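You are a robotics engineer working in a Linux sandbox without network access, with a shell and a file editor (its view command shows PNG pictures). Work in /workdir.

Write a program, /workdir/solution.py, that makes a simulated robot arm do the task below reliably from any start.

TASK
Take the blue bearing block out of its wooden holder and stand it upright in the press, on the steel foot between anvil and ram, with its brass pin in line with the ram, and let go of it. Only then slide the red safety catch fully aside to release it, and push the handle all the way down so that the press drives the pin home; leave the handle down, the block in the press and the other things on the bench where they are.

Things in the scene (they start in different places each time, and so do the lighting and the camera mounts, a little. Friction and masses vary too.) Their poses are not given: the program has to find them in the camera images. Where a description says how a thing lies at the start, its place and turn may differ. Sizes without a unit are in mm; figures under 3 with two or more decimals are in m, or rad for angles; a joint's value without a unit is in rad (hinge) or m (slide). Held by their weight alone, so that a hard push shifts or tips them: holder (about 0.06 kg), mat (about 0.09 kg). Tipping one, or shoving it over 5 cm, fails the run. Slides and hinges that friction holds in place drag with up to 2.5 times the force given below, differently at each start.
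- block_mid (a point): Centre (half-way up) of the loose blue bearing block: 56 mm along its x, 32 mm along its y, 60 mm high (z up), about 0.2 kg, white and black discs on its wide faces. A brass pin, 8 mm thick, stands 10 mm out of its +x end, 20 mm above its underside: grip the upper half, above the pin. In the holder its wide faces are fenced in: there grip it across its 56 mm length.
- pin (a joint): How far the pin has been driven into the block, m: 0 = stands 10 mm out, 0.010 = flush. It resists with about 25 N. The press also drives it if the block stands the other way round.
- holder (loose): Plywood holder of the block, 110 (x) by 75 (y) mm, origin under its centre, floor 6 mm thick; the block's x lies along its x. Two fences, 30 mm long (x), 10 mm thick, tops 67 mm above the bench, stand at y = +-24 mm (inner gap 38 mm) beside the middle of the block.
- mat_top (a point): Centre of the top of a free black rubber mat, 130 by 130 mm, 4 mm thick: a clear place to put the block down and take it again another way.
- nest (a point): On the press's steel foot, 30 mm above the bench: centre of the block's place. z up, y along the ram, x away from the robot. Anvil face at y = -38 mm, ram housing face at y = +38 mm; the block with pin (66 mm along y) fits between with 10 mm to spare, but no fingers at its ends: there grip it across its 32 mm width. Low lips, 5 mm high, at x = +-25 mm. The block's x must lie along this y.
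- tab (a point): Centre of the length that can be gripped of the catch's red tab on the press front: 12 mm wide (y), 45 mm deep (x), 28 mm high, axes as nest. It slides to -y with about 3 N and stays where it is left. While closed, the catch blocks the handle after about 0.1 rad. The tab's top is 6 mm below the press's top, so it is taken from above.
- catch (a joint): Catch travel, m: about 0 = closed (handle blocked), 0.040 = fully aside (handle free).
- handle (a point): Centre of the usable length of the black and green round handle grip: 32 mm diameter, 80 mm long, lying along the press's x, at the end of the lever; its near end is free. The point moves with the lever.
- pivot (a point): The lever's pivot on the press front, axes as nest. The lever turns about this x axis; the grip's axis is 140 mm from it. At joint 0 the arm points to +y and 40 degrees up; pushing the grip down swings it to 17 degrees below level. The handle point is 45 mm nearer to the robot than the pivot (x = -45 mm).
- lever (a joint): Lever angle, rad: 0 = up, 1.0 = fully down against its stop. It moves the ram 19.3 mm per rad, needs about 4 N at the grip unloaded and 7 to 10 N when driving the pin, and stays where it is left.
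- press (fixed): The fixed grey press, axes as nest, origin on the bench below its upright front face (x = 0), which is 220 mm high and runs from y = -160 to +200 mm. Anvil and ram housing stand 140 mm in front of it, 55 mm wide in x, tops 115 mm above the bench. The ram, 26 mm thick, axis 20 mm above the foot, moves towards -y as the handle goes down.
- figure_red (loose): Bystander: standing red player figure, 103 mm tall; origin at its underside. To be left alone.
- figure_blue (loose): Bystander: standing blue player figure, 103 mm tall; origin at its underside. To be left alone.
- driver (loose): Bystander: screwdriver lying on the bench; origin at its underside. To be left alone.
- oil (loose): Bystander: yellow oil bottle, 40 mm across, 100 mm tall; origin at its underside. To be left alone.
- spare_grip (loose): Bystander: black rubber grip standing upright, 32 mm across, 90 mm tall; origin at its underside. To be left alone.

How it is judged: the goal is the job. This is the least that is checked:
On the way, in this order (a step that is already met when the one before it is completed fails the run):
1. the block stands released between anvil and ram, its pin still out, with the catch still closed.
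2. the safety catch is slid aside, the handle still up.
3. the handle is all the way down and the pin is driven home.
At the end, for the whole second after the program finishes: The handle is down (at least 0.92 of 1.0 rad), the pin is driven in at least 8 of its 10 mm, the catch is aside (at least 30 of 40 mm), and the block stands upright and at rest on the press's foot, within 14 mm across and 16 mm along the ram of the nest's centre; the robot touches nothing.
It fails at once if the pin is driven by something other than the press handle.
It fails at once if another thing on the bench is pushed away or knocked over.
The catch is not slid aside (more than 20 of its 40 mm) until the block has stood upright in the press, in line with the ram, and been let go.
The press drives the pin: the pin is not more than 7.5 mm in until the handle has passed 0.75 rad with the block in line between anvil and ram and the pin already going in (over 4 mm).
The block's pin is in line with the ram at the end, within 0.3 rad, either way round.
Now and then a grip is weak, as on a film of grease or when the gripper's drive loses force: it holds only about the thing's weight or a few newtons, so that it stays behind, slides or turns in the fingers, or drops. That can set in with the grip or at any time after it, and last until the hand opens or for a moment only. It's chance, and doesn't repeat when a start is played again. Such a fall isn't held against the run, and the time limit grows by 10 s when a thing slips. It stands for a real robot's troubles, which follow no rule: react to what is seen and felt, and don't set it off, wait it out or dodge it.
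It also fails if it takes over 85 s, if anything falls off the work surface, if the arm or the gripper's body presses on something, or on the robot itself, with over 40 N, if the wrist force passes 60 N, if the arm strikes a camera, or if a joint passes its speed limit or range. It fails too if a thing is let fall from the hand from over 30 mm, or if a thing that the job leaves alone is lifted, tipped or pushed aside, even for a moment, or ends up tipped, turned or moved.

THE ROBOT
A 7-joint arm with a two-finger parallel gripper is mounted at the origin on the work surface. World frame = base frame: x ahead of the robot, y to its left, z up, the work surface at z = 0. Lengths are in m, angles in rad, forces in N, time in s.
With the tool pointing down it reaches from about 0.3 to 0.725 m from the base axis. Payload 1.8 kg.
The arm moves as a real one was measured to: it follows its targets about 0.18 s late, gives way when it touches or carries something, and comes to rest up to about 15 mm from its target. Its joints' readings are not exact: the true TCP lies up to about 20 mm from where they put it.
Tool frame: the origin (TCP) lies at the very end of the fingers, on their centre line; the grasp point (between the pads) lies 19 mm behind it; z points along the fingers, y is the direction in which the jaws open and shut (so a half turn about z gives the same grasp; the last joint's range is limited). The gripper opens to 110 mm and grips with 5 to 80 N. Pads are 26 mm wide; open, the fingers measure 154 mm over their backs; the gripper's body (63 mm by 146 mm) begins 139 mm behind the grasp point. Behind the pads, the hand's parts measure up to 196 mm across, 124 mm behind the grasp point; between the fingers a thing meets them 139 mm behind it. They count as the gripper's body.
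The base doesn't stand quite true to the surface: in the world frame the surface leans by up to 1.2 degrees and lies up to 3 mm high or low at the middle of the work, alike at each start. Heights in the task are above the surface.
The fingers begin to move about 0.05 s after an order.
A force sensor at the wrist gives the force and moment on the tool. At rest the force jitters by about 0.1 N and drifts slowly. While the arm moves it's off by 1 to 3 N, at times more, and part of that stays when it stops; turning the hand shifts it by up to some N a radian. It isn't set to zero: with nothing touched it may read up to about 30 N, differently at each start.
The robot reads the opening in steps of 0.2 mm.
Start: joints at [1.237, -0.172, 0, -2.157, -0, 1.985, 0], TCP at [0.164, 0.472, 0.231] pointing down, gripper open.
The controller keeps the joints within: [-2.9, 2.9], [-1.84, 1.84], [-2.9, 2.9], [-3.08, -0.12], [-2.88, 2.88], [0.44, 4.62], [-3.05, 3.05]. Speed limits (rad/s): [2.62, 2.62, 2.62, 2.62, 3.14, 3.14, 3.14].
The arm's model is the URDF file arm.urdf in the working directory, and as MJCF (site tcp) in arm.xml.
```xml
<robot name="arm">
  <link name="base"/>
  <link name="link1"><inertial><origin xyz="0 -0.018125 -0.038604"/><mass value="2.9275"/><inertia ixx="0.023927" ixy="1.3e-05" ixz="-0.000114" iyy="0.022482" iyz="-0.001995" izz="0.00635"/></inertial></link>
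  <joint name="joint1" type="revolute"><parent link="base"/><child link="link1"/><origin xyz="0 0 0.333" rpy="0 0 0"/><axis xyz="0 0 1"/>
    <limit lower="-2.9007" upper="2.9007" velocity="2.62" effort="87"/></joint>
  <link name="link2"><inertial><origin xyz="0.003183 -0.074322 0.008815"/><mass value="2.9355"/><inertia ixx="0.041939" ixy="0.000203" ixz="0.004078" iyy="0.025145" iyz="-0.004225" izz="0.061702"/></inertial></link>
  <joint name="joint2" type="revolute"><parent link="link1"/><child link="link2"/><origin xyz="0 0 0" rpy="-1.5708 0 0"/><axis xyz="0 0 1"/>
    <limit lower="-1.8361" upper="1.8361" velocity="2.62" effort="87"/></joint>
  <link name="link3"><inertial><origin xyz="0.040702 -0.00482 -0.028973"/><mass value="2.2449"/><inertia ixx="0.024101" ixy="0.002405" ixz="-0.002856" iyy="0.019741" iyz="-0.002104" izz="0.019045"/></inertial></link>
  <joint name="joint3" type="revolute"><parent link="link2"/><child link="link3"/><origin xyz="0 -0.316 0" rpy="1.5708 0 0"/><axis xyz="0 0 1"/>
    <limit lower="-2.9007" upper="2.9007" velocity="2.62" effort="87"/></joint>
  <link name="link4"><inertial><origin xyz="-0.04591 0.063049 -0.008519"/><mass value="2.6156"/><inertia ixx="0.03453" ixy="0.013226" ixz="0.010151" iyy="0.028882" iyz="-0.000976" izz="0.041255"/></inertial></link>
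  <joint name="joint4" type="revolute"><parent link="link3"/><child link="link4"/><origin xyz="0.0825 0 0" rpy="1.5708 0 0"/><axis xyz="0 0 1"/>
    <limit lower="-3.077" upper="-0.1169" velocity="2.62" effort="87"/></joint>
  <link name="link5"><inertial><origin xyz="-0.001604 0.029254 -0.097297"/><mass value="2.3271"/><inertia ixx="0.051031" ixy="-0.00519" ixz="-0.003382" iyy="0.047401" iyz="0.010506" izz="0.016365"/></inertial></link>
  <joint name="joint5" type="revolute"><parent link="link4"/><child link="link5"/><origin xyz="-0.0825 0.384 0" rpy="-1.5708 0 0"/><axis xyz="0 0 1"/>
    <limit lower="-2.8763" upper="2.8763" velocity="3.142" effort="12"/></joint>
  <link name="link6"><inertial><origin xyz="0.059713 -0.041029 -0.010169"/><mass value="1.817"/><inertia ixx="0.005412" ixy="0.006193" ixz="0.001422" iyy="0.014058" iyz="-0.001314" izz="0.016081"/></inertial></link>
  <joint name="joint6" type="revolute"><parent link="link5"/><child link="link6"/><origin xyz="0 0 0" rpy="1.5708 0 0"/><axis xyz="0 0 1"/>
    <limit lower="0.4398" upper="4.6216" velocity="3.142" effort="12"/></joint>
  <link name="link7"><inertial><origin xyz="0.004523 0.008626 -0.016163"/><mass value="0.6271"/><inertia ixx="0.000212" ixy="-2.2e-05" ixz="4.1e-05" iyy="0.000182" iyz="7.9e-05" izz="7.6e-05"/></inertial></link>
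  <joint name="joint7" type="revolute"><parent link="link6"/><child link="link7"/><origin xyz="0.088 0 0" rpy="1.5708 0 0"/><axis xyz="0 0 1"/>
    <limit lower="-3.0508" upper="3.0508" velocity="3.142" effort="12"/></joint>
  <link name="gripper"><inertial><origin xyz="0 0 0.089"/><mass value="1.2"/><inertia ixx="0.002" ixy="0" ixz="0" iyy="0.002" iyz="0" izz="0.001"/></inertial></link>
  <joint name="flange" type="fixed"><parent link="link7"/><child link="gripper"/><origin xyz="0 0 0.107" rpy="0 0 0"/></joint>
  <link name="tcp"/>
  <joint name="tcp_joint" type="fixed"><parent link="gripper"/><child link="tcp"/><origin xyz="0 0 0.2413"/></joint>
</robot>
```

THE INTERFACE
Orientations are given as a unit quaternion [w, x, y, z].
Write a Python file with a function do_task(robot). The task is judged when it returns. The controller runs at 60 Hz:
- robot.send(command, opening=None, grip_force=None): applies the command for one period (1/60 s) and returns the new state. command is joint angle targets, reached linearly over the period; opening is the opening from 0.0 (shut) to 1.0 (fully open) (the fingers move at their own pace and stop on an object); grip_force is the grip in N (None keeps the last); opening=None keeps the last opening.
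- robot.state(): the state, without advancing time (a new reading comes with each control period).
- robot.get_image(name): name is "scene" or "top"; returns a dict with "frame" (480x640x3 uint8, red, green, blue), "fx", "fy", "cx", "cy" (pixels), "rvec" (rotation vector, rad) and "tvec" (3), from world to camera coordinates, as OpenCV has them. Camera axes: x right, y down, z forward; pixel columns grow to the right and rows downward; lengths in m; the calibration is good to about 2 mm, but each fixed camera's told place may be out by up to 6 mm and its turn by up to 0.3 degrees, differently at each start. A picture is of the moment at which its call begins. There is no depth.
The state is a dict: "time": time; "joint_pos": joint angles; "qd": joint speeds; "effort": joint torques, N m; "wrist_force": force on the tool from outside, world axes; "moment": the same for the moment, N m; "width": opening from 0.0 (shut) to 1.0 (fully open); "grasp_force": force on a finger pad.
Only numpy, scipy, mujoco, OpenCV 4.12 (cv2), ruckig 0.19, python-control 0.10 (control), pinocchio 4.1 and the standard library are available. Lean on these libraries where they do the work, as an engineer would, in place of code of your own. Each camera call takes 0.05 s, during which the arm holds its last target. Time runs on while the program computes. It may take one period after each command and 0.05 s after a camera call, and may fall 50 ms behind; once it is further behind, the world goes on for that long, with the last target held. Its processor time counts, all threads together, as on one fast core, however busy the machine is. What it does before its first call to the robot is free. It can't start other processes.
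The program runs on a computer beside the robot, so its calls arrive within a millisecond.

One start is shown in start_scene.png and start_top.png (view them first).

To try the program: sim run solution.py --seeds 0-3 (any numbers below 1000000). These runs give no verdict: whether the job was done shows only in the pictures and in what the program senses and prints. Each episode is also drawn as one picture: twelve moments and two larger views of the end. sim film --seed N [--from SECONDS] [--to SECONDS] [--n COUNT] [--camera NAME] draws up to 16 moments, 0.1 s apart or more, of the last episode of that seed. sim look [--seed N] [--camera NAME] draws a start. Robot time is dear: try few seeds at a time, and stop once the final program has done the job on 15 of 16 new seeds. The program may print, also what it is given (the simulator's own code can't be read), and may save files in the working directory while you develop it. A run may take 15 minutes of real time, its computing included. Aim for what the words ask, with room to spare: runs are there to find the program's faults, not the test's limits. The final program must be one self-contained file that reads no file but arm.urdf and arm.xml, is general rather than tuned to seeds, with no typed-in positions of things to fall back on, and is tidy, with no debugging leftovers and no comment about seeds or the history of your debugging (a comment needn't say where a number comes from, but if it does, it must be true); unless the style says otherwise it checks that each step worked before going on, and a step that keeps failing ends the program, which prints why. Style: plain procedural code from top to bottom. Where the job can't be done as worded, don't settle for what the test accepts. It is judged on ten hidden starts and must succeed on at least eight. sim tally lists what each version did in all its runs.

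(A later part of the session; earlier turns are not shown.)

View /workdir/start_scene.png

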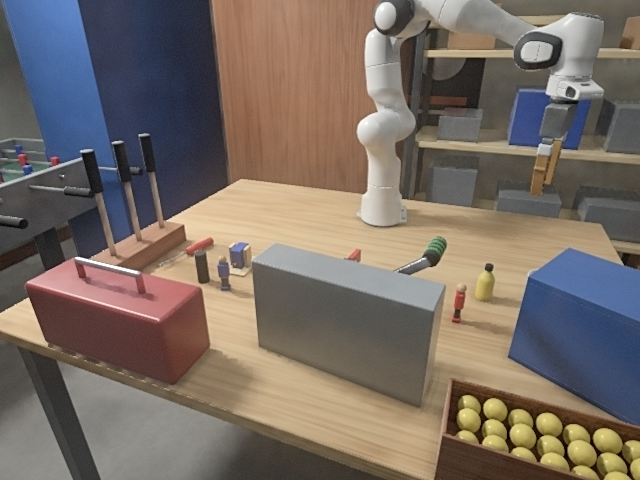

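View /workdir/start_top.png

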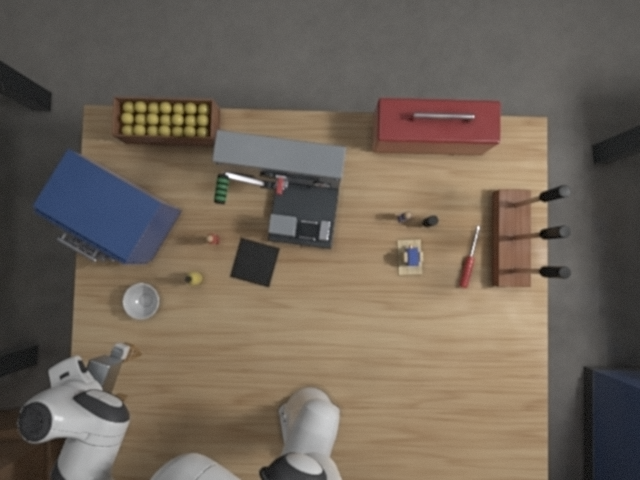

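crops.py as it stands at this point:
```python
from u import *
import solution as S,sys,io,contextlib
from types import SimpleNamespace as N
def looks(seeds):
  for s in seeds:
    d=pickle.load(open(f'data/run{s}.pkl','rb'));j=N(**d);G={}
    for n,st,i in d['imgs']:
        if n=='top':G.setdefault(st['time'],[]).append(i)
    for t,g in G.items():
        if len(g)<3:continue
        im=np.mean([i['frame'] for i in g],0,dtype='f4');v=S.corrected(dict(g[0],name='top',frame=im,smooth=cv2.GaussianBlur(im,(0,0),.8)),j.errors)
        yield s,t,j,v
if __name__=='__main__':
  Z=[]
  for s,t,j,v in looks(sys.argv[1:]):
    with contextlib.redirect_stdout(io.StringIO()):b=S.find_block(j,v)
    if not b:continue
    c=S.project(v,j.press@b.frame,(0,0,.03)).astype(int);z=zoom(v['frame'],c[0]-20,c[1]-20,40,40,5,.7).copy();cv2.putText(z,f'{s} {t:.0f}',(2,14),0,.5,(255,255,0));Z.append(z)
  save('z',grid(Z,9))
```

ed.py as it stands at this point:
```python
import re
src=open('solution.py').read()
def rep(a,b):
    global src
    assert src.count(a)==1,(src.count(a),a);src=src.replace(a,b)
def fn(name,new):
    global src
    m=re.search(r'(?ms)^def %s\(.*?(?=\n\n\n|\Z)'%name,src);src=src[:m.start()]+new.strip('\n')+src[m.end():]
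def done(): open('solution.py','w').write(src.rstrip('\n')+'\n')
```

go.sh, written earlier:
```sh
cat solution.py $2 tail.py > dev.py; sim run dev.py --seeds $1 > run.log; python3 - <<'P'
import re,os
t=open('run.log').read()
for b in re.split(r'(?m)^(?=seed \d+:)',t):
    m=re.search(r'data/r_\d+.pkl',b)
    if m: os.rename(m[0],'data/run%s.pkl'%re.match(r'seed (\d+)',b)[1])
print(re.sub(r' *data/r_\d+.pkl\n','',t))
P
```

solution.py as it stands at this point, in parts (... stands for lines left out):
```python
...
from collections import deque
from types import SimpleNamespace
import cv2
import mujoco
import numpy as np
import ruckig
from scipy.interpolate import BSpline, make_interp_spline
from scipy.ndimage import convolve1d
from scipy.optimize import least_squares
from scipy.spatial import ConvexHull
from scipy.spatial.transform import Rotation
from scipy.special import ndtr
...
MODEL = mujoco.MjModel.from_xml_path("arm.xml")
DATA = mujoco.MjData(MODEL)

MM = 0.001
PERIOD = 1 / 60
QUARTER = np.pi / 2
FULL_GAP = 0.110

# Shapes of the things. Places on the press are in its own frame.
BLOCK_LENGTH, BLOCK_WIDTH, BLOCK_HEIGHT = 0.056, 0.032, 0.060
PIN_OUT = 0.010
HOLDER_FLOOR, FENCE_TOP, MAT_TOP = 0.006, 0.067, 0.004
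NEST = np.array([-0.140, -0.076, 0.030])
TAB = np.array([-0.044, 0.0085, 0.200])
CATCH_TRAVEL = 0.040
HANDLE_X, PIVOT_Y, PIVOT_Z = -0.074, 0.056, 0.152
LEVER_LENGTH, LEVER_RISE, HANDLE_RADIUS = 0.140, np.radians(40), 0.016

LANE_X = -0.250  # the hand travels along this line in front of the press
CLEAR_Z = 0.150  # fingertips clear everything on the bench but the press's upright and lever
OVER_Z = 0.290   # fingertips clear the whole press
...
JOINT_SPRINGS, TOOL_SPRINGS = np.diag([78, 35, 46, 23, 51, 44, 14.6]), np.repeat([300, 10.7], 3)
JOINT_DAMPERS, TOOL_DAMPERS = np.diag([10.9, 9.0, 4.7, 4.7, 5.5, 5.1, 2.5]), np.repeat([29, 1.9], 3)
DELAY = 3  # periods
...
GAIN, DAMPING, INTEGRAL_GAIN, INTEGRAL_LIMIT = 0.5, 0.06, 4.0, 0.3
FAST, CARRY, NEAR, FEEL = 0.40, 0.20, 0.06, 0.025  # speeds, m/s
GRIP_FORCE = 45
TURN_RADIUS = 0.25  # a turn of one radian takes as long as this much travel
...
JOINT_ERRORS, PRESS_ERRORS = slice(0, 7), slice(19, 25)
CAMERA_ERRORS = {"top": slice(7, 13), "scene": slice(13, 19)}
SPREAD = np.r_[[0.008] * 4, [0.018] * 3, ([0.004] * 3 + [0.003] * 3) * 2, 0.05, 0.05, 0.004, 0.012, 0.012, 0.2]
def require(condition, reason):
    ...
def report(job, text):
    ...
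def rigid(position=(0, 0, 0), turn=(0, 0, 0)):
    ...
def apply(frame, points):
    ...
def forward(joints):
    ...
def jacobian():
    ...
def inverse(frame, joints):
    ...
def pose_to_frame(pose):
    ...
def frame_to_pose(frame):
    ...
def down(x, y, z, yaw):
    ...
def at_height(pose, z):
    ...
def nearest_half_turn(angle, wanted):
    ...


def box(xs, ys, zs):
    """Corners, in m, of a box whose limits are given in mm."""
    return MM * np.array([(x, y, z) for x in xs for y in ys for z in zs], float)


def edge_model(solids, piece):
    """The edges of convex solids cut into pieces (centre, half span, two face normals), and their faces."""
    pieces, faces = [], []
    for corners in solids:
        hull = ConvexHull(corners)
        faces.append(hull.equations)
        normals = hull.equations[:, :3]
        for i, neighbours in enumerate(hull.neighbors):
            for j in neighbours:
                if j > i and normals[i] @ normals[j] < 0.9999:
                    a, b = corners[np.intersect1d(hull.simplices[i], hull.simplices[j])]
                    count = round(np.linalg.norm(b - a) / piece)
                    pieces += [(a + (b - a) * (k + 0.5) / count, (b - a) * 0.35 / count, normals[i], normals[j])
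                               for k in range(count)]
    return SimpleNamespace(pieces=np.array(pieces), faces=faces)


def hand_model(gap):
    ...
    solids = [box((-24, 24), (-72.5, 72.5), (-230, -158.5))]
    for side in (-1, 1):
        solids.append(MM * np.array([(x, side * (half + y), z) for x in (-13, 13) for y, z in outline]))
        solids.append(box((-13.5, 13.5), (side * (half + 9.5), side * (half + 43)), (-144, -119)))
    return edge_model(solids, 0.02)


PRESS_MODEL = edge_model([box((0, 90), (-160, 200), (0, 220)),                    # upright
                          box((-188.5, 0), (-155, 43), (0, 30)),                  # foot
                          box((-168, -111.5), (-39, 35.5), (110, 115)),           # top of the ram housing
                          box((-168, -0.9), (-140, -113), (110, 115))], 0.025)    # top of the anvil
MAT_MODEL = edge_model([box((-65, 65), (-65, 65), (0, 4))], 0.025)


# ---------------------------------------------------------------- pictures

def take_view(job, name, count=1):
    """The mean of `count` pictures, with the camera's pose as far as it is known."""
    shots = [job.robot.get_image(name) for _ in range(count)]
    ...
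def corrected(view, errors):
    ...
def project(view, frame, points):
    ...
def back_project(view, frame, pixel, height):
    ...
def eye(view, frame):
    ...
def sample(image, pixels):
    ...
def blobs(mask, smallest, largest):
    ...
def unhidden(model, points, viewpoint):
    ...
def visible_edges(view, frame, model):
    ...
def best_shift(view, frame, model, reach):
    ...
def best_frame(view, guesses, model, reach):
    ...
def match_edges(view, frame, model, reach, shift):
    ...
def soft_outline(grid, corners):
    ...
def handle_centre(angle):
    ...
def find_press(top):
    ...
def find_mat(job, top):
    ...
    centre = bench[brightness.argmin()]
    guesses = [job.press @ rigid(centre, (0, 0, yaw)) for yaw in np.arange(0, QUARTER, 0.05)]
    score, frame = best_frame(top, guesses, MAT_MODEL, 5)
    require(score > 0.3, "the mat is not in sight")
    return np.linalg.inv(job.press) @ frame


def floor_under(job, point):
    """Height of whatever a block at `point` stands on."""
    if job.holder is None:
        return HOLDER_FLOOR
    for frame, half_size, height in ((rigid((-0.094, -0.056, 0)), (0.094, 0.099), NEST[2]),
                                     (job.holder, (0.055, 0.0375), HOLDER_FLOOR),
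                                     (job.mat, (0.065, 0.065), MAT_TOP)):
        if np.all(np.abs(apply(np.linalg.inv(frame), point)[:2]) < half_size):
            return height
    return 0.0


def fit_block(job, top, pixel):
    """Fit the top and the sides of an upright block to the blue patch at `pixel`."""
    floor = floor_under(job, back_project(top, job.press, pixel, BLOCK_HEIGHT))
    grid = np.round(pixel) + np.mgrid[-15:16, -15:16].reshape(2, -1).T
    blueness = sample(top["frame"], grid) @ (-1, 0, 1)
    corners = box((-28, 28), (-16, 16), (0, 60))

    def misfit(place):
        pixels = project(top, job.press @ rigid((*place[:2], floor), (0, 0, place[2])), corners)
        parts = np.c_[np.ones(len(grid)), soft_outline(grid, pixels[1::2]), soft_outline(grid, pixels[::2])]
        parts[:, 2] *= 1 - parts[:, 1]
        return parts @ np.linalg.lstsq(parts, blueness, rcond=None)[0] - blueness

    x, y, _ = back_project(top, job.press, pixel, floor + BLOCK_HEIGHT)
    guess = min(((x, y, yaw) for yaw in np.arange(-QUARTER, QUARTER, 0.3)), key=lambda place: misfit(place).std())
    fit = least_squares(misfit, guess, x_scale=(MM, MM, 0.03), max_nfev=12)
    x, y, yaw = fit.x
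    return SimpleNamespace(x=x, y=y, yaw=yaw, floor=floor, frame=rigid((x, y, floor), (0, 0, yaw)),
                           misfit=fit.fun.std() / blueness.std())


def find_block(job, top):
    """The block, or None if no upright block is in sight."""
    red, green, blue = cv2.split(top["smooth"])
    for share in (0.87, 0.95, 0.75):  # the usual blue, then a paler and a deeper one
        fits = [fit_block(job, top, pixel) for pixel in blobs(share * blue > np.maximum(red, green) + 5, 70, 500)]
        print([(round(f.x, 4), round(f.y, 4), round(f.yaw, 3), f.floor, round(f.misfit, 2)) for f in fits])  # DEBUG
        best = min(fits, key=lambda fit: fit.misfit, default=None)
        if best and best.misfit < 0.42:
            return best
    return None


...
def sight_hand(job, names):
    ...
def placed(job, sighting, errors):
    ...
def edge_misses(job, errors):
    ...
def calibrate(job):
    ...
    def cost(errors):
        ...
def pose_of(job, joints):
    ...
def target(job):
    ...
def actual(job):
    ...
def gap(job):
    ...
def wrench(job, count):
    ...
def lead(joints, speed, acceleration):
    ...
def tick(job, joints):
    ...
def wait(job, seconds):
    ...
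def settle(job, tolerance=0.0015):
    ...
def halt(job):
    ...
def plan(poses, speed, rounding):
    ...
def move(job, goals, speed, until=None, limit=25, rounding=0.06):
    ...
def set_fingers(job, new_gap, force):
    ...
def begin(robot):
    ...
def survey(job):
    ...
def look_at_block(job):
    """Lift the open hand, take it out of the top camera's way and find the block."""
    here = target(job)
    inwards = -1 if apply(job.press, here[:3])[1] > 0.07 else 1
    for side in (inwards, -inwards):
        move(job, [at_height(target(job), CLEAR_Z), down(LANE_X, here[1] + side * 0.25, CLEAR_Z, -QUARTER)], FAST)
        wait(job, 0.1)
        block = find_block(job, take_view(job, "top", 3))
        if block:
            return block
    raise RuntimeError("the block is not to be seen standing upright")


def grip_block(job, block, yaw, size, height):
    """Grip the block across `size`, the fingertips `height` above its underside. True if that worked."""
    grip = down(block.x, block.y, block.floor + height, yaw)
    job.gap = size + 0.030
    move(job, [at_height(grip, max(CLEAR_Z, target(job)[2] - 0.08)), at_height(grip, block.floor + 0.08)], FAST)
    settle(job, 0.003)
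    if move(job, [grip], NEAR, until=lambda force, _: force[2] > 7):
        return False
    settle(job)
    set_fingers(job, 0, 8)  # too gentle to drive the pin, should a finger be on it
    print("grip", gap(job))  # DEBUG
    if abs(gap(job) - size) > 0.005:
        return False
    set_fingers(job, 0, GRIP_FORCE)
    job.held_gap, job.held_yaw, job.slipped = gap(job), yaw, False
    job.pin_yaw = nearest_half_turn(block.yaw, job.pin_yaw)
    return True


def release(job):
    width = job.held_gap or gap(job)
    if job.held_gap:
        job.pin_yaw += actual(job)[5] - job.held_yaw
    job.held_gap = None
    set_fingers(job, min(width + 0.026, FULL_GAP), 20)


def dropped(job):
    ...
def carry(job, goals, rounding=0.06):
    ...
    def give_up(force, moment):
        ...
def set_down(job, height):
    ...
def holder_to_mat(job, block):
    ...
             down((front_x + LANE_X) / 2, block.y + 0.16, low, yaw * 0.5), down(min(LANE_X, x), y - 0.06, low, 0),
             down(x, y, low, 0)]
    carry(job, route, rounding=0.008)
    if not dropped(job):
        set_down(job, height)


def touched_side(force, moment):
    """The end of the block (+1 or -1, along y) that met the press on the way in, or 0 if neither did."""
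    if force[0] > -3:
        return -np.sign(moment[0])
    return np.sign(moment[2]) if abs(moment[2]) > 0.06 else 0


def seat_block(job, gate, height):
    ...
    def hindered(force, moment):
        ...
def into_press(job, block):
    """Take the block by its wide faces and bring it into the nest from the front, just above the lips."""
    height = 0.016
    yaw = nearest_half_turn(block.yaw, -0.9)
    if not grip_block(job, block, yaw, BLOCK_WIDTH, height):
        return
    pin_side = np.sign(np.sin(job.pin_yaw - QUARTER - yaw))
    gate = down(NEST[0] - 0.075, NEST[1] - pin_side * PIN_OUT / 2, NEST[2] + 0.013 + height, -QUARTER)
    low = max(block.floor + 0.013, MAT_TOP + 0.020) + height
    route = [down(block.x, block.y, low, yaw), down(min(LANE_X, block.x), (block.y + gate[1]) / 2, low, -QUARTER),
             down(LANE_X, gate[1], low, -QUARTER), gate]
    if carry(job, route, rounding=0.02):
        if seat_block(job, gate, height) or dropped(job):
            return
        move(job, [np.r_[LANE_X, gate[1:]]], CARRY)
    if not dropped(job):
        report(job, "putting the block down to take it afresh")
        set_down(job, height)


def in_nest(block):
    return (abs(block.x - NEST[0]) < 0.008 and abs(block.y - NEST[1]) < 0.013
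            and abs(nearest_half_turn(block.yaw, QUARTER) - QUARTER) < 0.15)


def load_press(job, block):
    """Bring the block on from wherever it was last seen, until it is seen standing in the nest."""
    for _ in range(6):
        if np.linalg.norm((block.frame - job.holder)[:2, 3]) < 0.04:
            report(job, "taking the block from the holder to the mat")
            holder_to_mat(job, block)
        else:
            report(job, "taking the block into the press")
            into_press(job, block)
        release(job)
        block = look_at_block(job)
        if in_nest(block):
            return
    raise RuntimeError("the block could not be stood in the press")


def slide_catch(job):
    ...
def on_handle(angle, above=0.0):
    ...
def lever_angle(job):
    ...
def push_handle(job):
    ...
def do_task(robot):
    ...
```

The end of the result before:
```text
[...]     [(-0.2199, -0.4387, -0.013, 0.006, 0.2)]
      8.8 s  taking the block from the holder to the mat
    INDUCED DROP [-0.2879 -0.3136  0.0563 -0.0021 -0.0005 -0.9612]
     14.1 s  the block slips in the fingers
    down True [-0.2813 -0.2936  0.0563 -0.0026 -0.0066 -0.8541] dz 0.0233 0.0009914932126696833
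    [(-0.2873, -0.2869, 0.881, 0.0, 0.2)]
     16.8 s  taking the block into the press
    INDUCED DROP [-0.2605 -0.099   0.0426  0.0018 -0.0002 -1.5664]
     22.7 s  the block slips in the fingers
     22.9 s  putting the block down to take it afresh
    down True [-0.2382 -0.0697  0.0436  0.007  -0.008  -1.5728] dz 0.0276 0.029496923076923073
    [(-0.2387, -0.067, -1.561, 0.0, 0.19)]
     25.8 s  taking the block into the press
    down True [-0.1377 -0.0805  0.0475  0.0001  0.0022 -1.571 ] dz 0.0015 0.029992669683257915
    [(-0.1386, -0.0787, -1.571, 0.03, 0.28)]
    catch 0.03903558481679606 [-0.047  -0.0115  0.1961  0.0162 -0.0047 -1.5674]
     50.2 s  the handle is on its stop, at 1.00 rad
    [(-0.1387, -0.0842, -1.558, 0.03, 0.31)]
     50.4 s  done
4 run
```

```bash
cd /workdir; for s in 16 17 18; do cp data/run$s.pkl data/runD$s.pkl; done; python3 - <<'E'
from crops import *
Z=[]
for s,p in(('D16',(-.21,-.07)),('D17',(-.21,-.07)),('D18',(-.28,-.30))):
    _,t,j,v=list(looks([s]))[-1]
    y,x=np.meshgrid(p[1]+np.linspace(.1,-.1,600),p[0]+np.linspace(.1,-.1,600))
    Z.append((np.clip(S.sample(v['frame'],S.project(v,j.press,np.stack([x,y,x*0+.04],-1)))/255,0,1)**.8*255).astype('uint8'))
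save('z',grid(Z,3))
E
sim film --seed 18 --from 12.8 --to 13.9 --n 6 --camera scene
```

View /workdir/pics/z.png

```text
picture: /workdir/pics/part_1_18.png
```

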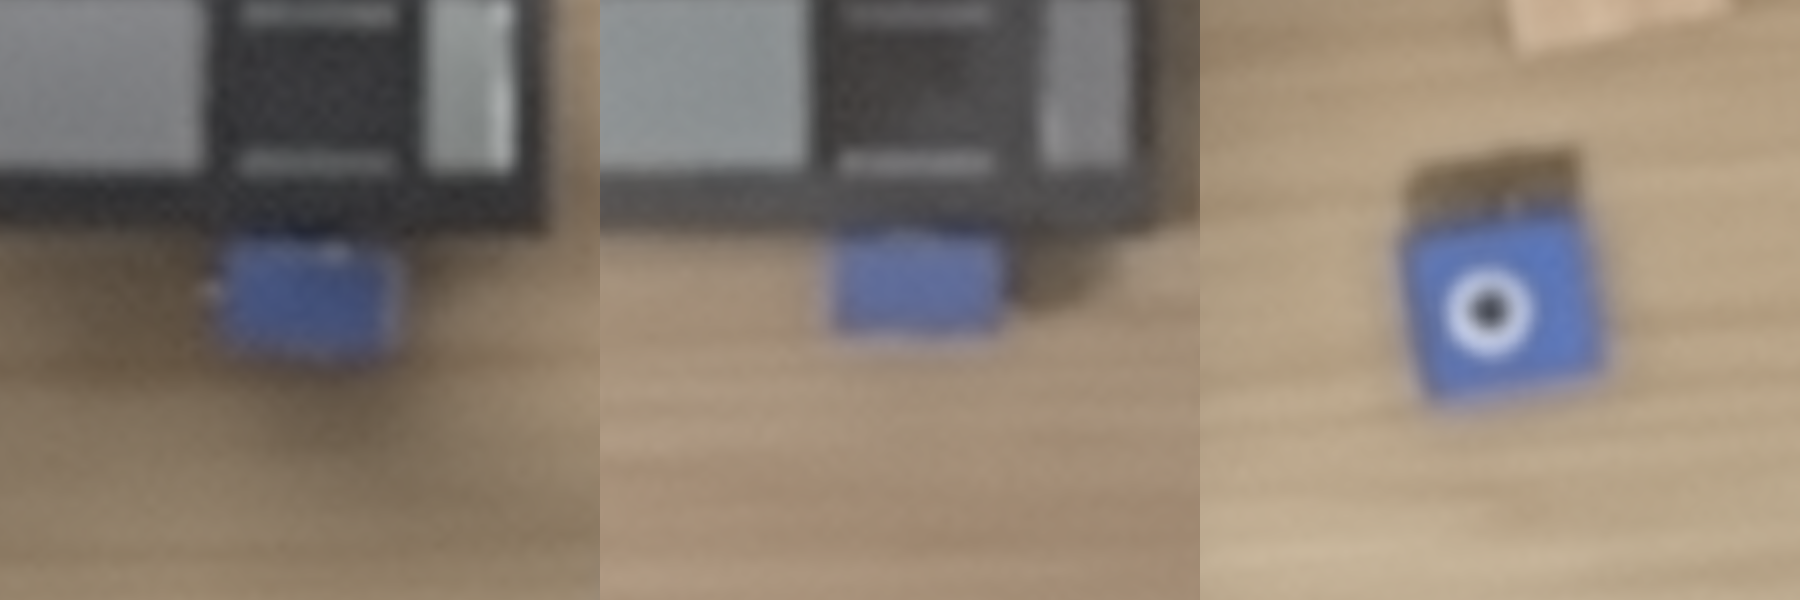

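```bash
cd /workdir; python3 - <<'E'
import ed
from ed import *
rep('''PRESS_MODEL = edge_model([box((0, 90), (-160, 200), (0, 220)),                    # upright
                          box((-188.5, 0), (-155, 43), (0, 30)),                  # foot
                          box((-168, -111.5), (-39, 35.5), (110, 115)),           # top of the ram housing
                          box((-168, -112), (-140, -113), (110, 115))], 0.025)    # top of the anvil
MAT_MODEL = edge_model([box((-65, 65), (-65, 65), (0, 4))], 0.025)
''','''UPRIGHT, FOOT = box((0, 90), (-160, 200), (0, 220)), box((-188.5, 0), (-155, 43), (0, 30))
HOUSING_TOP, ANVIL_TOP = box((-168, -111.5), (-39, 35.5), (110, 115)), box((-168, -112), (-140, -113), (110, 115))
MAT, HOLDER = box((-65, 65), (-65, 65), (0, 4)), box((-55, 55), (-37.5, 37.5), (0, 6))
PRESS_MODEL = edge_model([UPRIGHT, FOOT, HOUSING_TOP, ANVIL_TOP], 0.025)
MAT_MODEL = edge_model([MAT], 0.025)
# The block has its length along x. When it lies on a wide face its top is at +y, and so is its disc, a little.
STANDING, LYING = box((-28, 28), (-16, 16), (0, 60)), box((-28, 28), (-30, 30), (0, 32))
DISC = MM * np.array([(15 * np.cos(a), 6 + 15 * np.sin(a), 32) for a in np.arange(8) * np.pi / 4])
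''')
rep('''def edge_model(''','''def within(corners, point, margin=0.0):
    """Whether a point lies over a box, seen from above."""
    return np.all((corners.min(axis=0)[:2] - margin < point[:2]) & (point[:2] < corners.max(axis=0)[:2] + margin))


def edge_model(''')
fn('floor_under','''
def floor_under(job, point):
    """Height of whatever a block at `point` stands on. When it is first seen, that is the holder."""
    if job.holder is None:
        return HOLDER[:, 2].max()
    for frame, corners in ((np.eye(4), FOOT), (job.holder, HOLDER), (job.mat, MAT)):
        if within(corners, apply(np.linalg.inv(frame), point)):
            return corners[:, 2].max()
    return 0.0
''')
rep('HOLDER_FLOOR, FENCE_TOP, MAT_TOP = 0.006, 0.067, 0.004','FENCE_TOP, MAT_TOP = 0.067, 0.004')
fn('fit_block','''
def fit_block(job, top, pixel, lying):
    """Fit the standing or the lying block to the blue patch at `pixel`; each region gets its own shade."""
    corners = LYING if lying else STANDING
    height = corners[:, 2].max()
    floor = floor_under(job, back_project(top, job.press, pixel, height))
    grid = np.round(pixel) + np.mgrid[-15:16, -15:16].reshape(2, -1).T
    blueness = sample(top["frame"], grid) @ (-1, 0, 1)
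    dark_ground = sum(soft_outline(grid, project(top, job.press, shape[1::2])) for shape in (FOOT, apply(job.mat, MAT)))

    def misfit(place):
        frame = job.press @ rigid((*place[:2], floor), (0, 0, place[2]))
        pixels = project(top, frame, corners)
        upper, lower = soft_outline(grid, pixels[1::2]), soft_outline(grid, pixels[::2])
        regions = np.c_[np.ones(len(grid)), upper, (1 - upper) * lower, (1 - upper) * (1 - lower) * dark_ground]
        if lying:
            regions = np.c_[regions, soft_outline(grid, project(top, frame, DISC))]
        return regions @ np.linalg.lstsq(regions, blueness, rcond=1e-3)[0] - blueness

    x, y, _ = back_project(top, job.press, pixel, floor + height)
    yaw = min(np.arange(12) * np.pi / 12, key=lambda yaw: misfit((x, y, yaw)).std())
    fit = min((least_squares(misfit, (x, y, yaw + turn * QUARTER), x_scale=(MM, MM, 0.03), ftol=1e-3, max_nfev=12)
               for turn in range(4 if lying else 1)), key=lambda result: result.cost)
    x, y, yaw = fit.x
    return SimpleNamespace(x=x, y=y, yaw=yaw, floor=floor, lying=lying, frame=rigid((x, y, floor), (0, 0, yaw)),
                           misfit=fit.fun.std() / blueness.std())
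''')
rep('''        fits = [fit_block(job, top, pixel) for pixel in blobs(share * blue > np.maximum(red, green) + 5, 70, 500)]
''','''        fits = [fit_block(job, top, pixel, lying)
                for pixel in blobs(share * blue > np.maximum(red, green) + 5, 70, 600) for lying in (False, True)]
''')
rep('if no upright block is in sight','if it is not in sight')
rep('is not to be seen standing upright','is lost from sight')
rep('BLOCK_LENGTH, BLOCK_WIDTH, BLOCK_HEIGHT = 0.056, 0.032, 0.060\nPIN_OUT = 0.010','BLOCK_LENGTH, BLOCK_WIDTH, PIN_OUT = 0.056, 0.032, 0.010')
rep('''def grip_block(job, block, yaw, size, height):
    """Grip the block across `size`, the fingertips `height` above its underside. True if that worked."""
    grip = down(block.x, block.y, block.floor + height, yaw)
''','''def pinch(job, size):
    """Shut the fingers on the block. True if they find it `size` wide."""
    settle(job)
    set_fingers(job, 0, 8)  # too gentle to drive the pin, should a finger be on it
    print("grip", gap(job))  # DEBUG
    if abs(gap(job) - size) > 0.003:
        return False
    set_fingers(job, 0, GRIP_FORCE)
    job.held_gap, job.held_yaw, job.slipped = gap(job), actual(job)[5], False
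    return True


def grip_block(job, block, yaw, size, height, aside=0.0):
    """Grip the block across `size`, the fingertips `height` above its underside and `aside` along its y."""
    grip = down(*apply(block.frame, (0, aside, height)), yaw)
    job.pin_yaw = nearest_half_turn(block.yaw, job.pin_yaw)
''')
a=ed.src.index('    if move(job, [grip], NEAR');b=ed.src.index('\n\n\ndef release')
ed.src=ed.src[:a]+'''    obstructed = move(job, [grip], NEAR, until=lambda force, _: force[2] > 7)
    return not obstructed and pinch(job, size)'''+ed.src[b:]
rep('''    height = 0.016
    yaw = nearest''','''    beside_foot = block.floor < NEST[2] and within(FOOT, block.frame[:3, 3], 0.045)
    height = NEST[2] - block.floor + 0.006 if beside_foot else 0.016
    yaw = nearest''')
rep('''def touched_side''','''def stand_up(job, block):
    """Lay a fallen block in the open, take it again with the hand slanted, and swing it onto its underside."""
    height, standing_height = 0.008, 0.036
    yaw = nearest_half_turn(block.yaw + QUARTER, -0.9)
    if not grip_block(job, block, yaw, BLOCK_LENGTH, height, aside=0.014):
        return
    top_side = np.sign(np.cos(block.yaw - QUARTER - yaw))
    spot = down(LANE_X - 0.03, NEST[1], MAT_TOP + 0.018 + height, -QUARTER)
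    arrived = carry(job, [at_height(target(job), block.floor + spot[2]), at_height(spot, block.floor + spot[2])], 0.01)
    if not dropped(job):
        set_down(job, height)
    if not arrived or dropped(job):
        return
    release(job)
    slant = np.array([0, 0, 0, top_side * np.pi / 4, 0, 0])
    grip = down(spot[0], spot[1] - top_side * 0.008, 0.015, -QUARTER)
    move(job, [at_height(spot, 0.028), at_height(spot, 0.028) - slant, grip - slant], CARRY, rounding=0.01)
    if pinch(job, BLOCK_LENGTH):
        raised = at_height(grip, standing_height + 0.02)
        if not move(job, [raised - slant, raised + slant], CARRY, until=lambda *_: dropped(job), rounding=0.01):
            set_down(job, standing_height)


def touched_side''')
rep('return (abs(block.x - NEST[0])','return (not block.lying and abs(block.x - NEST[0])')
rep('''        if np.linalg.norm((block.frame''','''        if block.lying:
            report(job, "standing the fallen block up")
            stand_up(job, block)
        elif np.linalg.norm((block.frame''')
rep('for _ in range(6):','for _ in range(8):')
done()
E
cat > t9.py <<'E'
from crops import *
import time
np.set_printoptions(legacy='1.25')
for s in('D16','D17','D18'):
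    _,t,j,v=list(looks([s]))[-1];t=time.time();S.find_block(j,v);print(time.time()-t)
D=S.DISC.copy()
for o in(-4,-2,0,2,4):S.DISC=D+(0,o/1000,0);b=S.find_block(j,v);print(o,b.misfit)
S.DISC=D;m=[]
for s,t,j,v in looks(range(16)):
    with contextlib.redirect_stdout(io.StringIO()):b=S.find_block(j,v)
    m.append((b.misfit,b.lying))
print(np.max(m,0),len(m))
E
OMP_NUM_THREADS=1 python3 t9.py
cat > tip.py <<'E'

_sd=set_down
_f=[]
def set_down(job,h):
    if _f: return _sd(job,h)
    _f.append(1);r=np.random.default_rng();yaw=r.uniform(-1.6,0);p=down(-.3,r.uniform(-.1,.05),.055,yaw)
    move(job,[p],CARRY);move(job,[frame_to_pose(pose_to_frame(p)@rigid(turn=(0,.7*(1 if yaw>-1 else r.choice([-1,1])),0)))],CARRY);print('INDUCED TIP',actual(job))
E
F="grep -v -e cal.\[ -e drawn -e pushing.the -e sliding.the -e printed"
bash go.sh 20-22 tip.py | $F
```

```text
[(-0.2079, -0.0728, 1.429, 0.0, 0.52)]
[(-0.2079, -0.0728, 1.429, 0.0, 0.52)]
[(-0.2079, -0.0726, 1.429, 0.0, 0.51)]
0.0521090030670166
[(-0.2026, -0.0758, -1.577, 0.0, 0.55)]
[(-0.2026, -0.0758, -1.577, 0.0, 0.55)]
[(-0.2026, -0.0758, -1.577, 0.0, 0.55)]
0.050351858139038086
[(-0.2819, -0.3035, -1.228, 0.0, 0.61)]
[(-0.2819, -0.3035, -1.227, 0.0, 0.61)]
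[(-0.2819, -0.3035, -1.231, 0.0, 0.61)]
0.06123757362365723
seed 20: ran (18.3 s, 0.28 s of it while the program computed)
  peaks (forces smoothed over 0.04 s; joint_speed as a share of its limit): {'wrist_N': 4.74, 'joint_speed': 0.68}
    [(-0.2584, -0.3319, 0.701, 0.006, 0.2)]
      8.8 s  taking the block from the holder to the mat
    grip 0.05527574660633484
     17.0 s  stopped: a move is beyond the arm's reach
seed 21: ran (26.38 s, 0.33 s of it while the program computed)
  peaks (forces smoothed over 0.04 s; joint_speed as a share of its limit): {'wrist_N': 6.9, 'joint_speed': 0.63}
    [(-0.1656, -0.3877, -0.386, 0.006, 0.18)]
      8.8 s  taking the block from the holder to the mat
    grip 0.05527574660633484
    INDUCED TIP [-0.2963 -0.0271  0.056  -0.6639 -0.245  -1.2793]
    [(-0.3046, -0.0082, 0.572, 0.0, 0.64)]
    [(-0.3046, -0.0065, 0.86, 0.0, 0.64)]
    [(-0.5436, -1.1234, -0.135, 0.0, 0.81)]
    [(-0.3049, -0.0085, 0.521, 0.0, 0.64)]
    [(-0.3049, -0.0083, 0.552, 0.0, 0.64)]
    [(-0.552, -1.1289, 0.512, 0.0, 0.8)]
     24.9 s  stopped: the block is not to be seen standing upright
seed 22: ran (19.68 s, 0.28 s of it while the program computed)
  peaks (forces smoothed over 0.04 s; joint_speed as a share of its limit): {'wrist_N': 4.23, 'joint_speed': 0.51}
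    [(-0.1711, -0.2903, 0.478, 0.006, 0.19)]
      8.8 s  taking the block from the holder to the mat
    grip 0.05527574660633484
     18.4 s  stopped: a move is beyond the arm's reach
3 run

Traceback (most recent call last):
  File "<stdin>", line 3, in <module>
  File "/workdir/ed.py", line 5, in rep
    assert src.count(a)==1,(src.count(a),a);src=src.replace(a,b)
           ^^^^^^^^^^^^^^^
AssertionError: (0, 'PRESS_MODEL = edge_model([box((0, 90), (-160, 200), (0, 220)),                    # upright\n                          box((-188.5, 0), (-155, 43), (0, 30)),                  # foot\n                          box((-168, -111.5), (-39, 35.5), (110, 115)),           # top of the ram housing\n                          box((-168, -112), (-140, -113), (110, 115))], 0.025)    # top of the anvil\nMAT_MODEL = edge_model([box((-65, 65), (-65, 65), (0, 4))], 0.025)\n')
Traceback (most recent call last):
  File "/workdir/t9.py", line 6, in <module>
    D=S.DISC.copy()
      ^^^^^^
AttributeError: module 'solution' has no attribute 'DISC'
```

```bash
cd /workdir; grep -n -A5 '^PRESS_MODEL' solution.py | cat -A | cut -c1-130; grep -n '^def ' solution.py | wc -l;  grep -n 'MAT_MODEL\|PRESS_MODEL' solution.py
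```

```text
167:PRESS_MODEL = edge_model([box((0, 90), (-160, 200), (0, 220)),                    # upright$
168-                          box((-188.5, 0), (-155, 43), (0, 30)),                  # foot$
169-                          box((-168, -111.5), (-39, 35.5), (110, 115)),           # top of the ram housing$
170-                          box((-168, -0.9), (-140, -113), (110, 115))], 0.025)    # top of the anvil$
171-MAT_MODEL = edge_model([box((-65, 65), (-65, 65), (0, 4))], 0.025)$
172-$
70
167:PRESS_MODEL = edge_model([box((0, 90), (-160, 200), (0, 220)),                    # upright
171:MAT_MODEL = edge_model([box((-65, 65), (-65, 65), (0, 4))], 0.025)
295:    score, frame = best_frame(top, guesses, PRESS_MODEL, 4)
307:    brightness[~unhidden(PRESS_MODEL, bench, eye(top, job.press)).reshape(brightness.shape)] = 255
313:    score, frame = best_frame(top, guesses, MAT_MODEL, 5)
548:    job.sightings = [SimpleNamespace(view=view, joints=None, model=PRESS_MODEL, match=None) for view in (top, scene)]
```

```bash
cd /workdir; grep -n -F -- '-0.9)' solution.py; python3 - <<'E' || exit
import ed
from ed import *
a=ed.src.index('PRESS_MODEL = edge');b=ed.src.index('\n\n\n',a)
ed.src=ed.src[:a]+'''UPRIGHT, FOOT = box((0, 90), (-160, 200), (0, 220)), box((-188.5, 0), (-155, 43), (0, 30))
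HOUSING_TOP, ANVIL_TOP = box((-168, -111.5), (-39, 35.5), (110, 115)), box((-168, -112), (-140, -113), (110, 115))
MAT, HOLDER = box((-65, 65), (-65, 65), (0, 4)), box((-55, 55), (-37.5, 37.5), (0, 6))
PRESS_MODEL = edge_model([UPRIGHT, FOOT, HOUSING_TOP, ANVIL_TOP], 0.025)
MAT_MODEL = edge_model([MAT], 0.025)
# The block has its length along x. When it lies on a wide face its top is at +y, and so is its disc, a little.
STANDING, LYING = box((-28, 28), (-16, 16), (0, 60)), box((-28, 28), (-30, 30), (0, 32))
DISC = MM * np.array([(15 * np.cos(a), 6 + 15 * np.sin(a), 32) for a in np.arange(8) * np.pi / 4])'''+ed.src[b:]
rep('''def edge_model(''','''def within(corners, point, margin=0.0):
    """Whether a point lies over a box, seen from above."""
    return np.all((corners.min(axis=0)[:2] - margin < point[:2]) & (point[:2] < corners.max(axis=0)[:2] + margin))


def edge_model(''')
fn('floor_under','''
def floor_under(job, point):
    """Height of whatever a block at `point` stands on. When it is first seen, that is the holder."""
    if job.holder is None:
        return HOLDER[:, 2].max()
    for frame, corners in ((np.eye(4), FOOT), (job.holder, HOLDER), (job.mat, MAT)):
        if within(corners, apply(np.linalg.inv(frame), point)):
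            return corners[:, 2].max()
    return 0.0
''')
rep('HOLDER_FLOOR, FENCE_TOP, MAT_TOP = 0.006, 0.067, 0.004','FENCE_TOP, MAT_TOP = 0.067, 0.004')
fn('fit_block','''
def fit_block(job, top, pixel, lying):
    """Fit the standing or the lying block to the blue patch at `pixel`; each region gets its own shade."""
    corners = LYING if lying else STANDING
    height = corners[:, 2].max()
    floor = floor_under(job, back_project(top, job.press, pixel, height))
    grid = np.round(pixel) + np.mgrid[-15:16, -15:16].reshape(2, -1).T
    blueness = sample(top["frame"], grid) @ (-1, 0, 1)
    dark_ground = sum(soft_outline(grid, project(top, job.press, shape[1::2])) for shape in (FOOT, apply(job.mat, MAT)))

    def misfit(place):
        frame = job.press @ rigid((*place[:2], floor), (0, 0, place[2]))
        pixels = project(top, frame, corners)
        upper, lower = soft_outline(grid, pixels[1::2]), soft_outline(grid, pixels[::2])
        regions = np.c_[np.ones(len(grid)), upper, (1 - upper) * lower, (1 - upper) * (1 - lower) * dark_ground]
        if lying:
            regions = np.c_[regions, soft_outline(grid, project(top, frame, DISC))]
        return regions @ np.linalg.lstsq(regions, blueness, rcond=1e-3)[0] - blueness

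    x, y, _ = back_project(top, job.press, pixel, floor + height)
    yaw = min(np.arange(12) * np.pi / 12, key=lambda yaw: misfit((x, y, yaw)).std())
    fit = min((least_squares(misfit, (x, y, yaw + turn * QUARTER), x_scale=(MM, MM, 0.03), ftol=1e-3, max_nfev=12)
               for turn in range(4 if lying else 1)), key=lambda result: result.cost)
    x, y, yaw = fit.x
    return SimpleNamespace(x=x, y=y, yaw=yaw, floor=floor, lying=lying, frame=rigid((x, y, floor), (0, 0, yaw)),
                           misfit=fit.fun.std() / blueness.std())
''')
rep('''        fits = [fit_block(job, top, pixel) for pixel in blobs(share * blue > np.maximum(red, green) + 5, 70, 500)]
''','''        fits = [fit_block(job, top, pixel, lying)
                for pixel in blobs(share * blue > np.maximum(red, green) + 5, 70, 600) for lying in (False, True)]
''')
rep('if no upright block is in sight','if it is not in sight')
rep('is not to be seen standing upright','is lost from sight')
rep('BLOCK_LENGTH, BLOCK_WIDTH, BLOCK_HEIGHT = 0.056, 0.032, 0.060\nPIN_OUT = 0.010','BLOCK_LENGTH, BLOCK_WIDTH, PIN_OUT = 0.056, 0.032, 0.010')
rep('''def grip_block(job, block, yaw, size, height):
    """Grip the block across `size`, the fingertips `height` above its underside. True if that worked."""
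    grip = down(block.x, block.y, block.floor + height, yaw)
''','''def pinch(job, size):
    """Shut the fingers on the block. True if they find it `size` wide."""
    settle(job)
    set_fingers(job, 0, 8)  # too gentle to drive the pin, should a finger be on it
    print("grip", gap(job))  # DEBUG
    if abs(gap(job) - size) > 0.003:
        return False
    set_fingers(job, 0, GRIP_FORCE)
    job.held_gap, job.held_yaw, job.slipped = gap(job), actual(job)[5], False
    return True


def grip_block(job, block, yaw, size, height, aside=0.0):
    """Grip the block across `size`, the fingertips `height` above its underside and `aside` along its y."""
    grip = down(*apply(block.frame, (0, aside, height)), yaw)
    job.pin_yaw = nearest_half_turn(block.yaw, job.pin_yaw)
''')
a=ed.src.index('    if move(job, [grip], NEAR');b=ed.src.index('\n\n\ndef release')
ed.src=ed.src[:a]+'''    obstructed = move(job, [grip], NEAR, until=lambda force, _: force[2] > 7)
    return not obstructed and pinch(job, size)'''+ed.src[b:]
rep('''    height = 0.016
    yaw = nearest''','''    beside_foot = block.floor < NEST[2] and within(FOOT, block.frame[:3, 3], 0.045)
    height = NEST[2] - block.floor + 0.006 if beside_foot else 0.016
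    yaw = nearest''')
rep('''def touched_side''','''def stand_up(job, block):
    """Lay a fallen block in the open, take it again with the hand slanted, and swing it onto its underside."""
    height, standing_height = 0.008, 0.036
    yaw = nearest_half_turn(block.yaw + QUARTER, -0.9)
    if not grip_block(job, block, yaw, BLOCK_LENGTH, height, aside=0.014):
        return
    top_side = np.sign(np.cos(block.yaw - QUARTER - yaw))
    spot = down(LANE_X - 0.02, NEST[1], block.floor + 0.022 + height, -QUARTER)
    arrived = carry(job, [at_height(target(job), spot[2]), spot], rounding=0.01)
    if not dropped(job):
        set_down(job, height)
    if not arrived or dropped(job):
        return
    release(job)
    slant = np.array([0, 0, 0, top_side * np.pi / 4, 0, 0])
    grip = down(spot[0], spot[1] - top_side * 0.008, 0.015, -QUARTER)
    move(job, [at_height(spot, 0.028), at_height(spot, 0.028) - slant, grip - slant], CARRY, rounding=0.01)
    if pinch(job, BLOCK_LENGTH):
        raised = at_height(grip, standing_height + 0.02)
        if not move(job, [raised - slant, raised + slant], CARRY, until=lambda *_: dropped(job), rounding=0.01):
            set_down(job, standing_height)


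def touched_side''')
rep('return (abs(block.x - NEST[0])','return (not block.lying and abs(block.x - NEST[0])')
rep('''        if np.linalg.norm((block.frame''','''        if block.lying:
            report(job, "standing the fallen block up")
            stand_up(job, block)
        elif np.linalg.norm((block.frame''')
rep('for _ in range(6):','for _ in range(8):')
done()
E
sed -i "s/('D16','D17','D18')/('D16','D17','D18',21)/" t9.py
OMP_NUM_THREADS=1 python3 t9.py
python3 - <<'E'
import solution as S,numpy as np
np.set_printoptions(precision=2,suppress=True)
for x,y in((.32,-.12),(.32,.05),(.44,-.1)):
  for s in(-1,1):
    q=np.array([0,.2,0,-2.6,0,2.8,1.57]);Q=[]
    for t in [0]*5+list(np.linspace(0,s*.785,60)):q=S.inverse(S.pose_to_frame(np.array([x,y,.03,t,0,-1.57])),q);Q.append(q)
    print(x,y,q,abs(np.diff(Q[5:],axis=0)).max(0)*60,np.min(Q,0)[3].round(2))
E
```

```text
170:                          box((-168, -0.9), (-140, -113), (110, 115))], 0.025)    # top of the anvil
554:                          ((0.42, -0.32, 0.20, 0, 0, -0.9), ("scene",))):
699:    yaw = nearest_half_turn(block.yaw, -0.9)
[(-0.209, -0.0724, 1.464, 0.0, 0.23), (-0.2053, -0.0721, -0.011, 0.0, 0.32)]
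0.07277154922485352
[(-0.2045, -0.076, 1.565, 0.0, 0.2), (-0.1998, -0.0764, 3.006, 0.0, 0.34)]
0.0919492244720459
[(-0.2819, -0.3034, 1.986, 0.0, 0.61), (-0.2827, -0.3032, 0.181, 0.0, 0.16)]
0.0560758113861084
[(-0.3047, -0.0094, 0.466, 0.0, 0.6), (-0.3048, -0.0068, 0.287, 0.0, 0.2)]
0.05026674270629883
[(-0.3047, -0.0094, 0.466, 0.0, 0.6), (-0.305, -0.0064, 0.289, 0.0, 0.21)]
-4 0.20758418960845157
[(-0.3047, -0.0094, 0.466, 0.0, 0.6), (-0.3049, -0.0066, 0.288, 0.0, 0.2)]
-2 0.19897737251541878
[(-0.3047, -0.0094, 0.466, 0.0, 0.6), (-0.3048, -0.0068, 0.287, 0.0, 0.2)]
0 0.19523167403899494
[(-0.3047, -0.0094, 0.466, 0.0, 0.6), (-0.3048, -0.007, 0.287, 0.0, 0.2)]
2 0.19721175094384877
[(-0.3047, -0.0094, 0.466, 0.0, 0.6), (-0.3048, -0.0071, 0.286, 0.0, 0.2)]
4 0.20442460129068313
[0.27896503 0.        ] 65
0.32 -0.12 [ 0.25 -0.06  0.   -2.8  -1.01  2.19  2.66] [0.76 0.72 0.   0.36 1.62 0.74 1.86] -2.95
0.32 -0.12 [-0.82  0.23  0.   -2.37  0.54  1.92  0.38] [0.53 0.76 0.   0.66 1.38 0.75 1.63] -2.91
0.32 0.05 [ 0.7   0.13  0.   -2.53 -0.64  2.    2.74] [0.61 0.76 0.   0.58 1.45 0.7  1.74] -2.96
0.32 0.05 [-0.46 -0.    0.   -2.72  0.83  2.11  0.44] [0.71 0.76 0.   0.46 1.5  0.69 1.78] -2.96
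0.44 -0.1 [ 0.24  0.21  0.   -2.43 -0.96  2.14  2.55] [0.54 0.54 0.   0.33 1.48 0.74 1.62] -2.58
0.44 -0.1 [-0.64  0.4   0.   -2.11  0.64  1.9   0.52] [0.46 0.65 0.   0.6  1.38 0.78 1.51] -2.56
```

```bash
cd /workdir; python3 - <<'E' || exit
from ed import *
rep('''        fits = [fit_block(job, top, pixel, lying)
                for pixel in blobs(share * blue > np.maximum(red, green) + 5, 70, 600) for lying in (False, True)]
''','''        mask = share * blue > np.maximum(red, green) + 5
        solid = cv2.erode(mask.astype(np.uint8), np.ones((3, 3)))  # a lying block shows a disc in its middle
        fits = [fit_block(job, top, (u, v), not solid[round(v), round(u)]) for u, v in blobs(mask, 70, 600)]
''')
done()
E
OMP_NUM_THREADS=1 python3 t9.py | sed -n '1,8p;$p'
cat > tip.py <<'E'

_sd=set_down
_f=[]
def set_down(job,h):
    if _f: return _sd(job,h)
    _f.append(1);r=np.random.default_rng();yaw=r.uniform(-1.6,-.5);p=down(-.27,r.uniform(-.1,.0),.055,yaw)
    move(job,[p],CARRY);move(job,[frame_to_pose(pose_to_frame(p)@rigid(turn=(0,.7*(-1 if yaw>-1.2 else 1),0)))],CARRY);print('INDUCED TIP',actual(job))
E
F="grep -v -e cal.\[ -e drawn -e pushing.the -e sliding.the -e printed"
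bash go.sh 20-22 tip.py | $F
```

```text
[(-0.209, -0.0724, 1.464, 0.0, 0.23)]
0.01361846923828125
[(-0.2045, -0.076, 1.565, 0.0, 0.2)]
0.011432886123657227
[(-0.2827, -0.3032, 0.181, 0.0, 0.16)]
0.04485011100769043
[(-0.3048, -0.0068, 0.287, 0.0, 0.2)]
0.03914332389831543
[0.27896503 0.        ] 65
seed 20: ran (66.87 s, 0.35 s of it while the program computed)
  peaks (forces smoothed over 0.04 s; joint_speed as a share of its limit): {'wrist_N': 21.12, 'joint_speed': 0.65}
    [(-0.2584, -0.3321, 0.702, 0.006, 0.2)]
      8.8 s  taking the block from the holder to the mat
    grip 0.05527574660633484
    INDUCED TIP [-0.266  -0.0888  0.0599  0.6601  0.2386 -1.2602]
    [(-0.2504, -0.1044, 3.81, 0.0, 0.19)]
     21.3 s  standing the fallen block up
    grip 0.05527574660633484
    down True [-0.2705 -0.0747  0.0072 -0.0001 -0.0025 -1.567 ] dz -0.0008 0.053540633484162894
    grip 0.05502787330316741
    down True [-0.2718 -0.0693  0.0372 -0.7898 -0.0012 -1.5667] dz 0.0012 0.053540633484162894
    [(-0.2744, -0.0648, 0.039, 0.0, 0.22)]
     37.8 s  taking the block into the press
    grip 0.03147990950226244
    down True [-0.1372 -0.0713  0.0465  0.0002  0.0007 -1.5715] dz 0.0005 0.029744796380090494
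    [(-0.1386, -0.072, 1.556, 0.03, 0.16)]
    catch 0.03947157440414702 [-0.0469 -0.012   0.1948  0.0187  0.0011 -1.567 ]
     65.2 s  the handle is on its stop, at 1.01 rad
    [(-0.139, -0.0844, 1.569, 0.03, 0.21)]
     65.4 s  done
seed 21: ran (67.88 s, 0.28 s of it while the program computed)
  peaks (forces smoothed over 0.04 s; joint_speed as a share of its limit): {'wrist_N': 20.39, 'joint_speed': 0.68}
    [(-0.1652, -0.388, 2.758, 0.006, 0.18)]
      8.8 s  taking the block from the holder to the mat
    grip 0.05527574660633484
    INDUCED TIP [-0.2656 -0.0032  0.0572 -0.6795 -0.1883 -1.3555]
    [(-0.2702, 0.0174, 0.14, 0.0, 0.17)]
     22.8 s  standing the fallen block up
    grip 0.05527574660633484
    down True [-0.2698 -0.0767  0.0063 -0.0009 -0.0045 -1.5662] dz -0.0017 0.053540633484162894
    grip 0.05502787330316741
    down True [-0.2717 -0.0827  0.0363  0.7901 -0.0006 -1.5755] dz 0.0003 0.053540633484162894
    [(-0.2741, -0.0804, 0.013, 0.0, 0.21)]
     39.3 s  taking the block into the press
    grip 0.03147990950226244
    down True [-0.1374 -0.0706  0.049   0.0009  0.0015 -1.5718] dz 0.003 0.029992669683257915
    [(-0.1384, -0.0716, 1.546, 0.03, 0.18)]
    catch 0.039004156982991534 [-0.0459 -0.0115  0.1946  0.021  -0.0053 -1.5674]
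     66.2 s  the handle is on its stop, at 1.00 rad
    [(-0.1382, -0.0859, 1.598, 0.03, 0.18)]
     66.4 s  done
seed 22: ran (22.03 s, 0.28 s of it while the program computed)
  peaks (forces smoothed over 0.04 s; joint_speed as a share of its limit): {'wrist_N': 6.46, 'joint_speed': 0.66}
    [(-0.1709, -0.2904, 0.479, 0.006, 0.19)]
      8.8 s  taking the block from the holder to the mat
    grip 0.05527574660633484
    INDUCED TIP [-0.2662 -0.0164  0.0596  0.6171  0.3467 -1.1099]
     20.7 s  stopped: a move is beyond the arm's reach
3 run
```

```bash
cd /workdir; python3 - <<'E'
import pickle,solution as S,numpy as np
np.set_printoptions(precision=2,suppress=True)
d=pickle.load(open('data/run22.pkl','rb'));print(d['log'][-1][3],(d['log'][-1][3]-d['log'][-2][3])*60)
def run(P,poses,sp):
    q=np.array([0,.2,0,-2.6,0,2.8,1.57]);a=S.frame_to_pose(np.linalg.inv(P)@S.forward(q))
    for u in np.linspace(0,1,40):q=S.inverse(P@S.pose_to_frame(a+(poses[0]-a)*u),q)
    Q=[]
    for p in S.plan(poses,sp,.06):q=S.inverse(P@S.pose_to_frame(p),q);Q.append(q)
    Q=np.array(Q);r=np.minimum(Q-S.MODEL.jnt_range[:,0],S.MODEL.jnt_range[:,1]-Q).min(0)
    return '%.2f j%d v%.2f'%(r.min(),r.argmin()+1,abs(np.diff(Q,axis=0)).max()*60)
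for x,y,yaw in((.59,0,-.14),(.59,.1,.14),(.6,.1,-.14),(.62,-.05,.14),(.66,0,0),(.72,.12,0),(.72,.12,-.14)):
    P=S.rigid((x,y,0),(0,0,yaw));o=[]
    for s in(-1,1):
        a=np.array([-.27,-.076,.036,s*.785,0,-1.57]);b=a*(1,1,1,-1,1,1)
        o+=[run(P,[b,a],.2),run(P,[a,S.at_height(a,.15),S.down(-.25,.174,.15,-1.57)],.4)]
    o+=[run(P,[S.down(-.27,.1,.04,0),S.down(-.27,.1,.15,0),S.down(-.25,-.15,.15,-1.57)],.4),run(P,[S.down(-.25,.17,.15,-1.57),S.down(-.25,.17,.29,-1.57),S.down(-.047,.04,.29,-1.57)],.4),run(P,[S.on_handle(a) for a in np.linspace(0,1.2,9)]+[S.on_handle(1,.06)],.06)]
    print(x,y,yaw,o)
E
```

```text
[ 0.15 -0.27 -0.   -2.46  0.28  2.06  1.36] [ 1.26 -0.3   0.   -0.26 -0.57  0.75  2.14]
0.59 0 -0.14 ['0.10 j4 v1.73', '0.33 j7 v0.87', '0.10 j4 v1.73', '0.25 j4 v2.40', '0.25 j4 v1.11', '0.53 j4 v0.99', '0.77 j7 v0.20']
0.59 0.1 0.14 ['0.14 j4 v1.74', '0.36 j4 v0.95', '0.14 j4 v1.74', '0.30 j4 v2.33', '0.20 j4 v1.14', '0.47 j4 v1.00', '0.86 j7 v0.20']
0.6 0.1 -0.14 ['0.10 j4 v1.80', '0.29 j7 v0.74', '0.10 j4 v1.80', '0.21 j4 v2.38', '0.29 j4 v1.00', '0.66 j7 v0.96', '0.68 j7 v0.20']
0.62 -0.05 0.14 ['0.24 j4 v1.97', '0.25 j4 v1.34', '0.24 j4 v1.97', '0.35 j4 v2.01', '0.18 j4 v1.16', '0.36 j4 v1.08', '0.91 j4 v0.20']
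0.66 0 0 ['0.34 j4 v1.67', '0.45 j7 v0.97', '0.34 j4 v1.67', '0.48 j4 v2.11', '0.37 j4 v1.03', '0.61 j4 v1.03', '0.94 j7 v0.18']
0.72 0.12 0 ['0.47 j7 v1.54', '0.47 j7 v0.84', '0.47 j7 v1.54', '0.64 j4 v2.04', '0.68 j4 v0.93', '0.93 j7 v1.18', '0.88 j7 v0.17']
0.72 0.12 -0.14 ['0.42 j7 v1.66', '0.42 j7 v0.71', '0.42 j7 v1.66', '0.54 j4 v2.16', '0.63 j4 v0.98', '0.76 j7 v1.04', '-206.40 j4 v8352.27']
```

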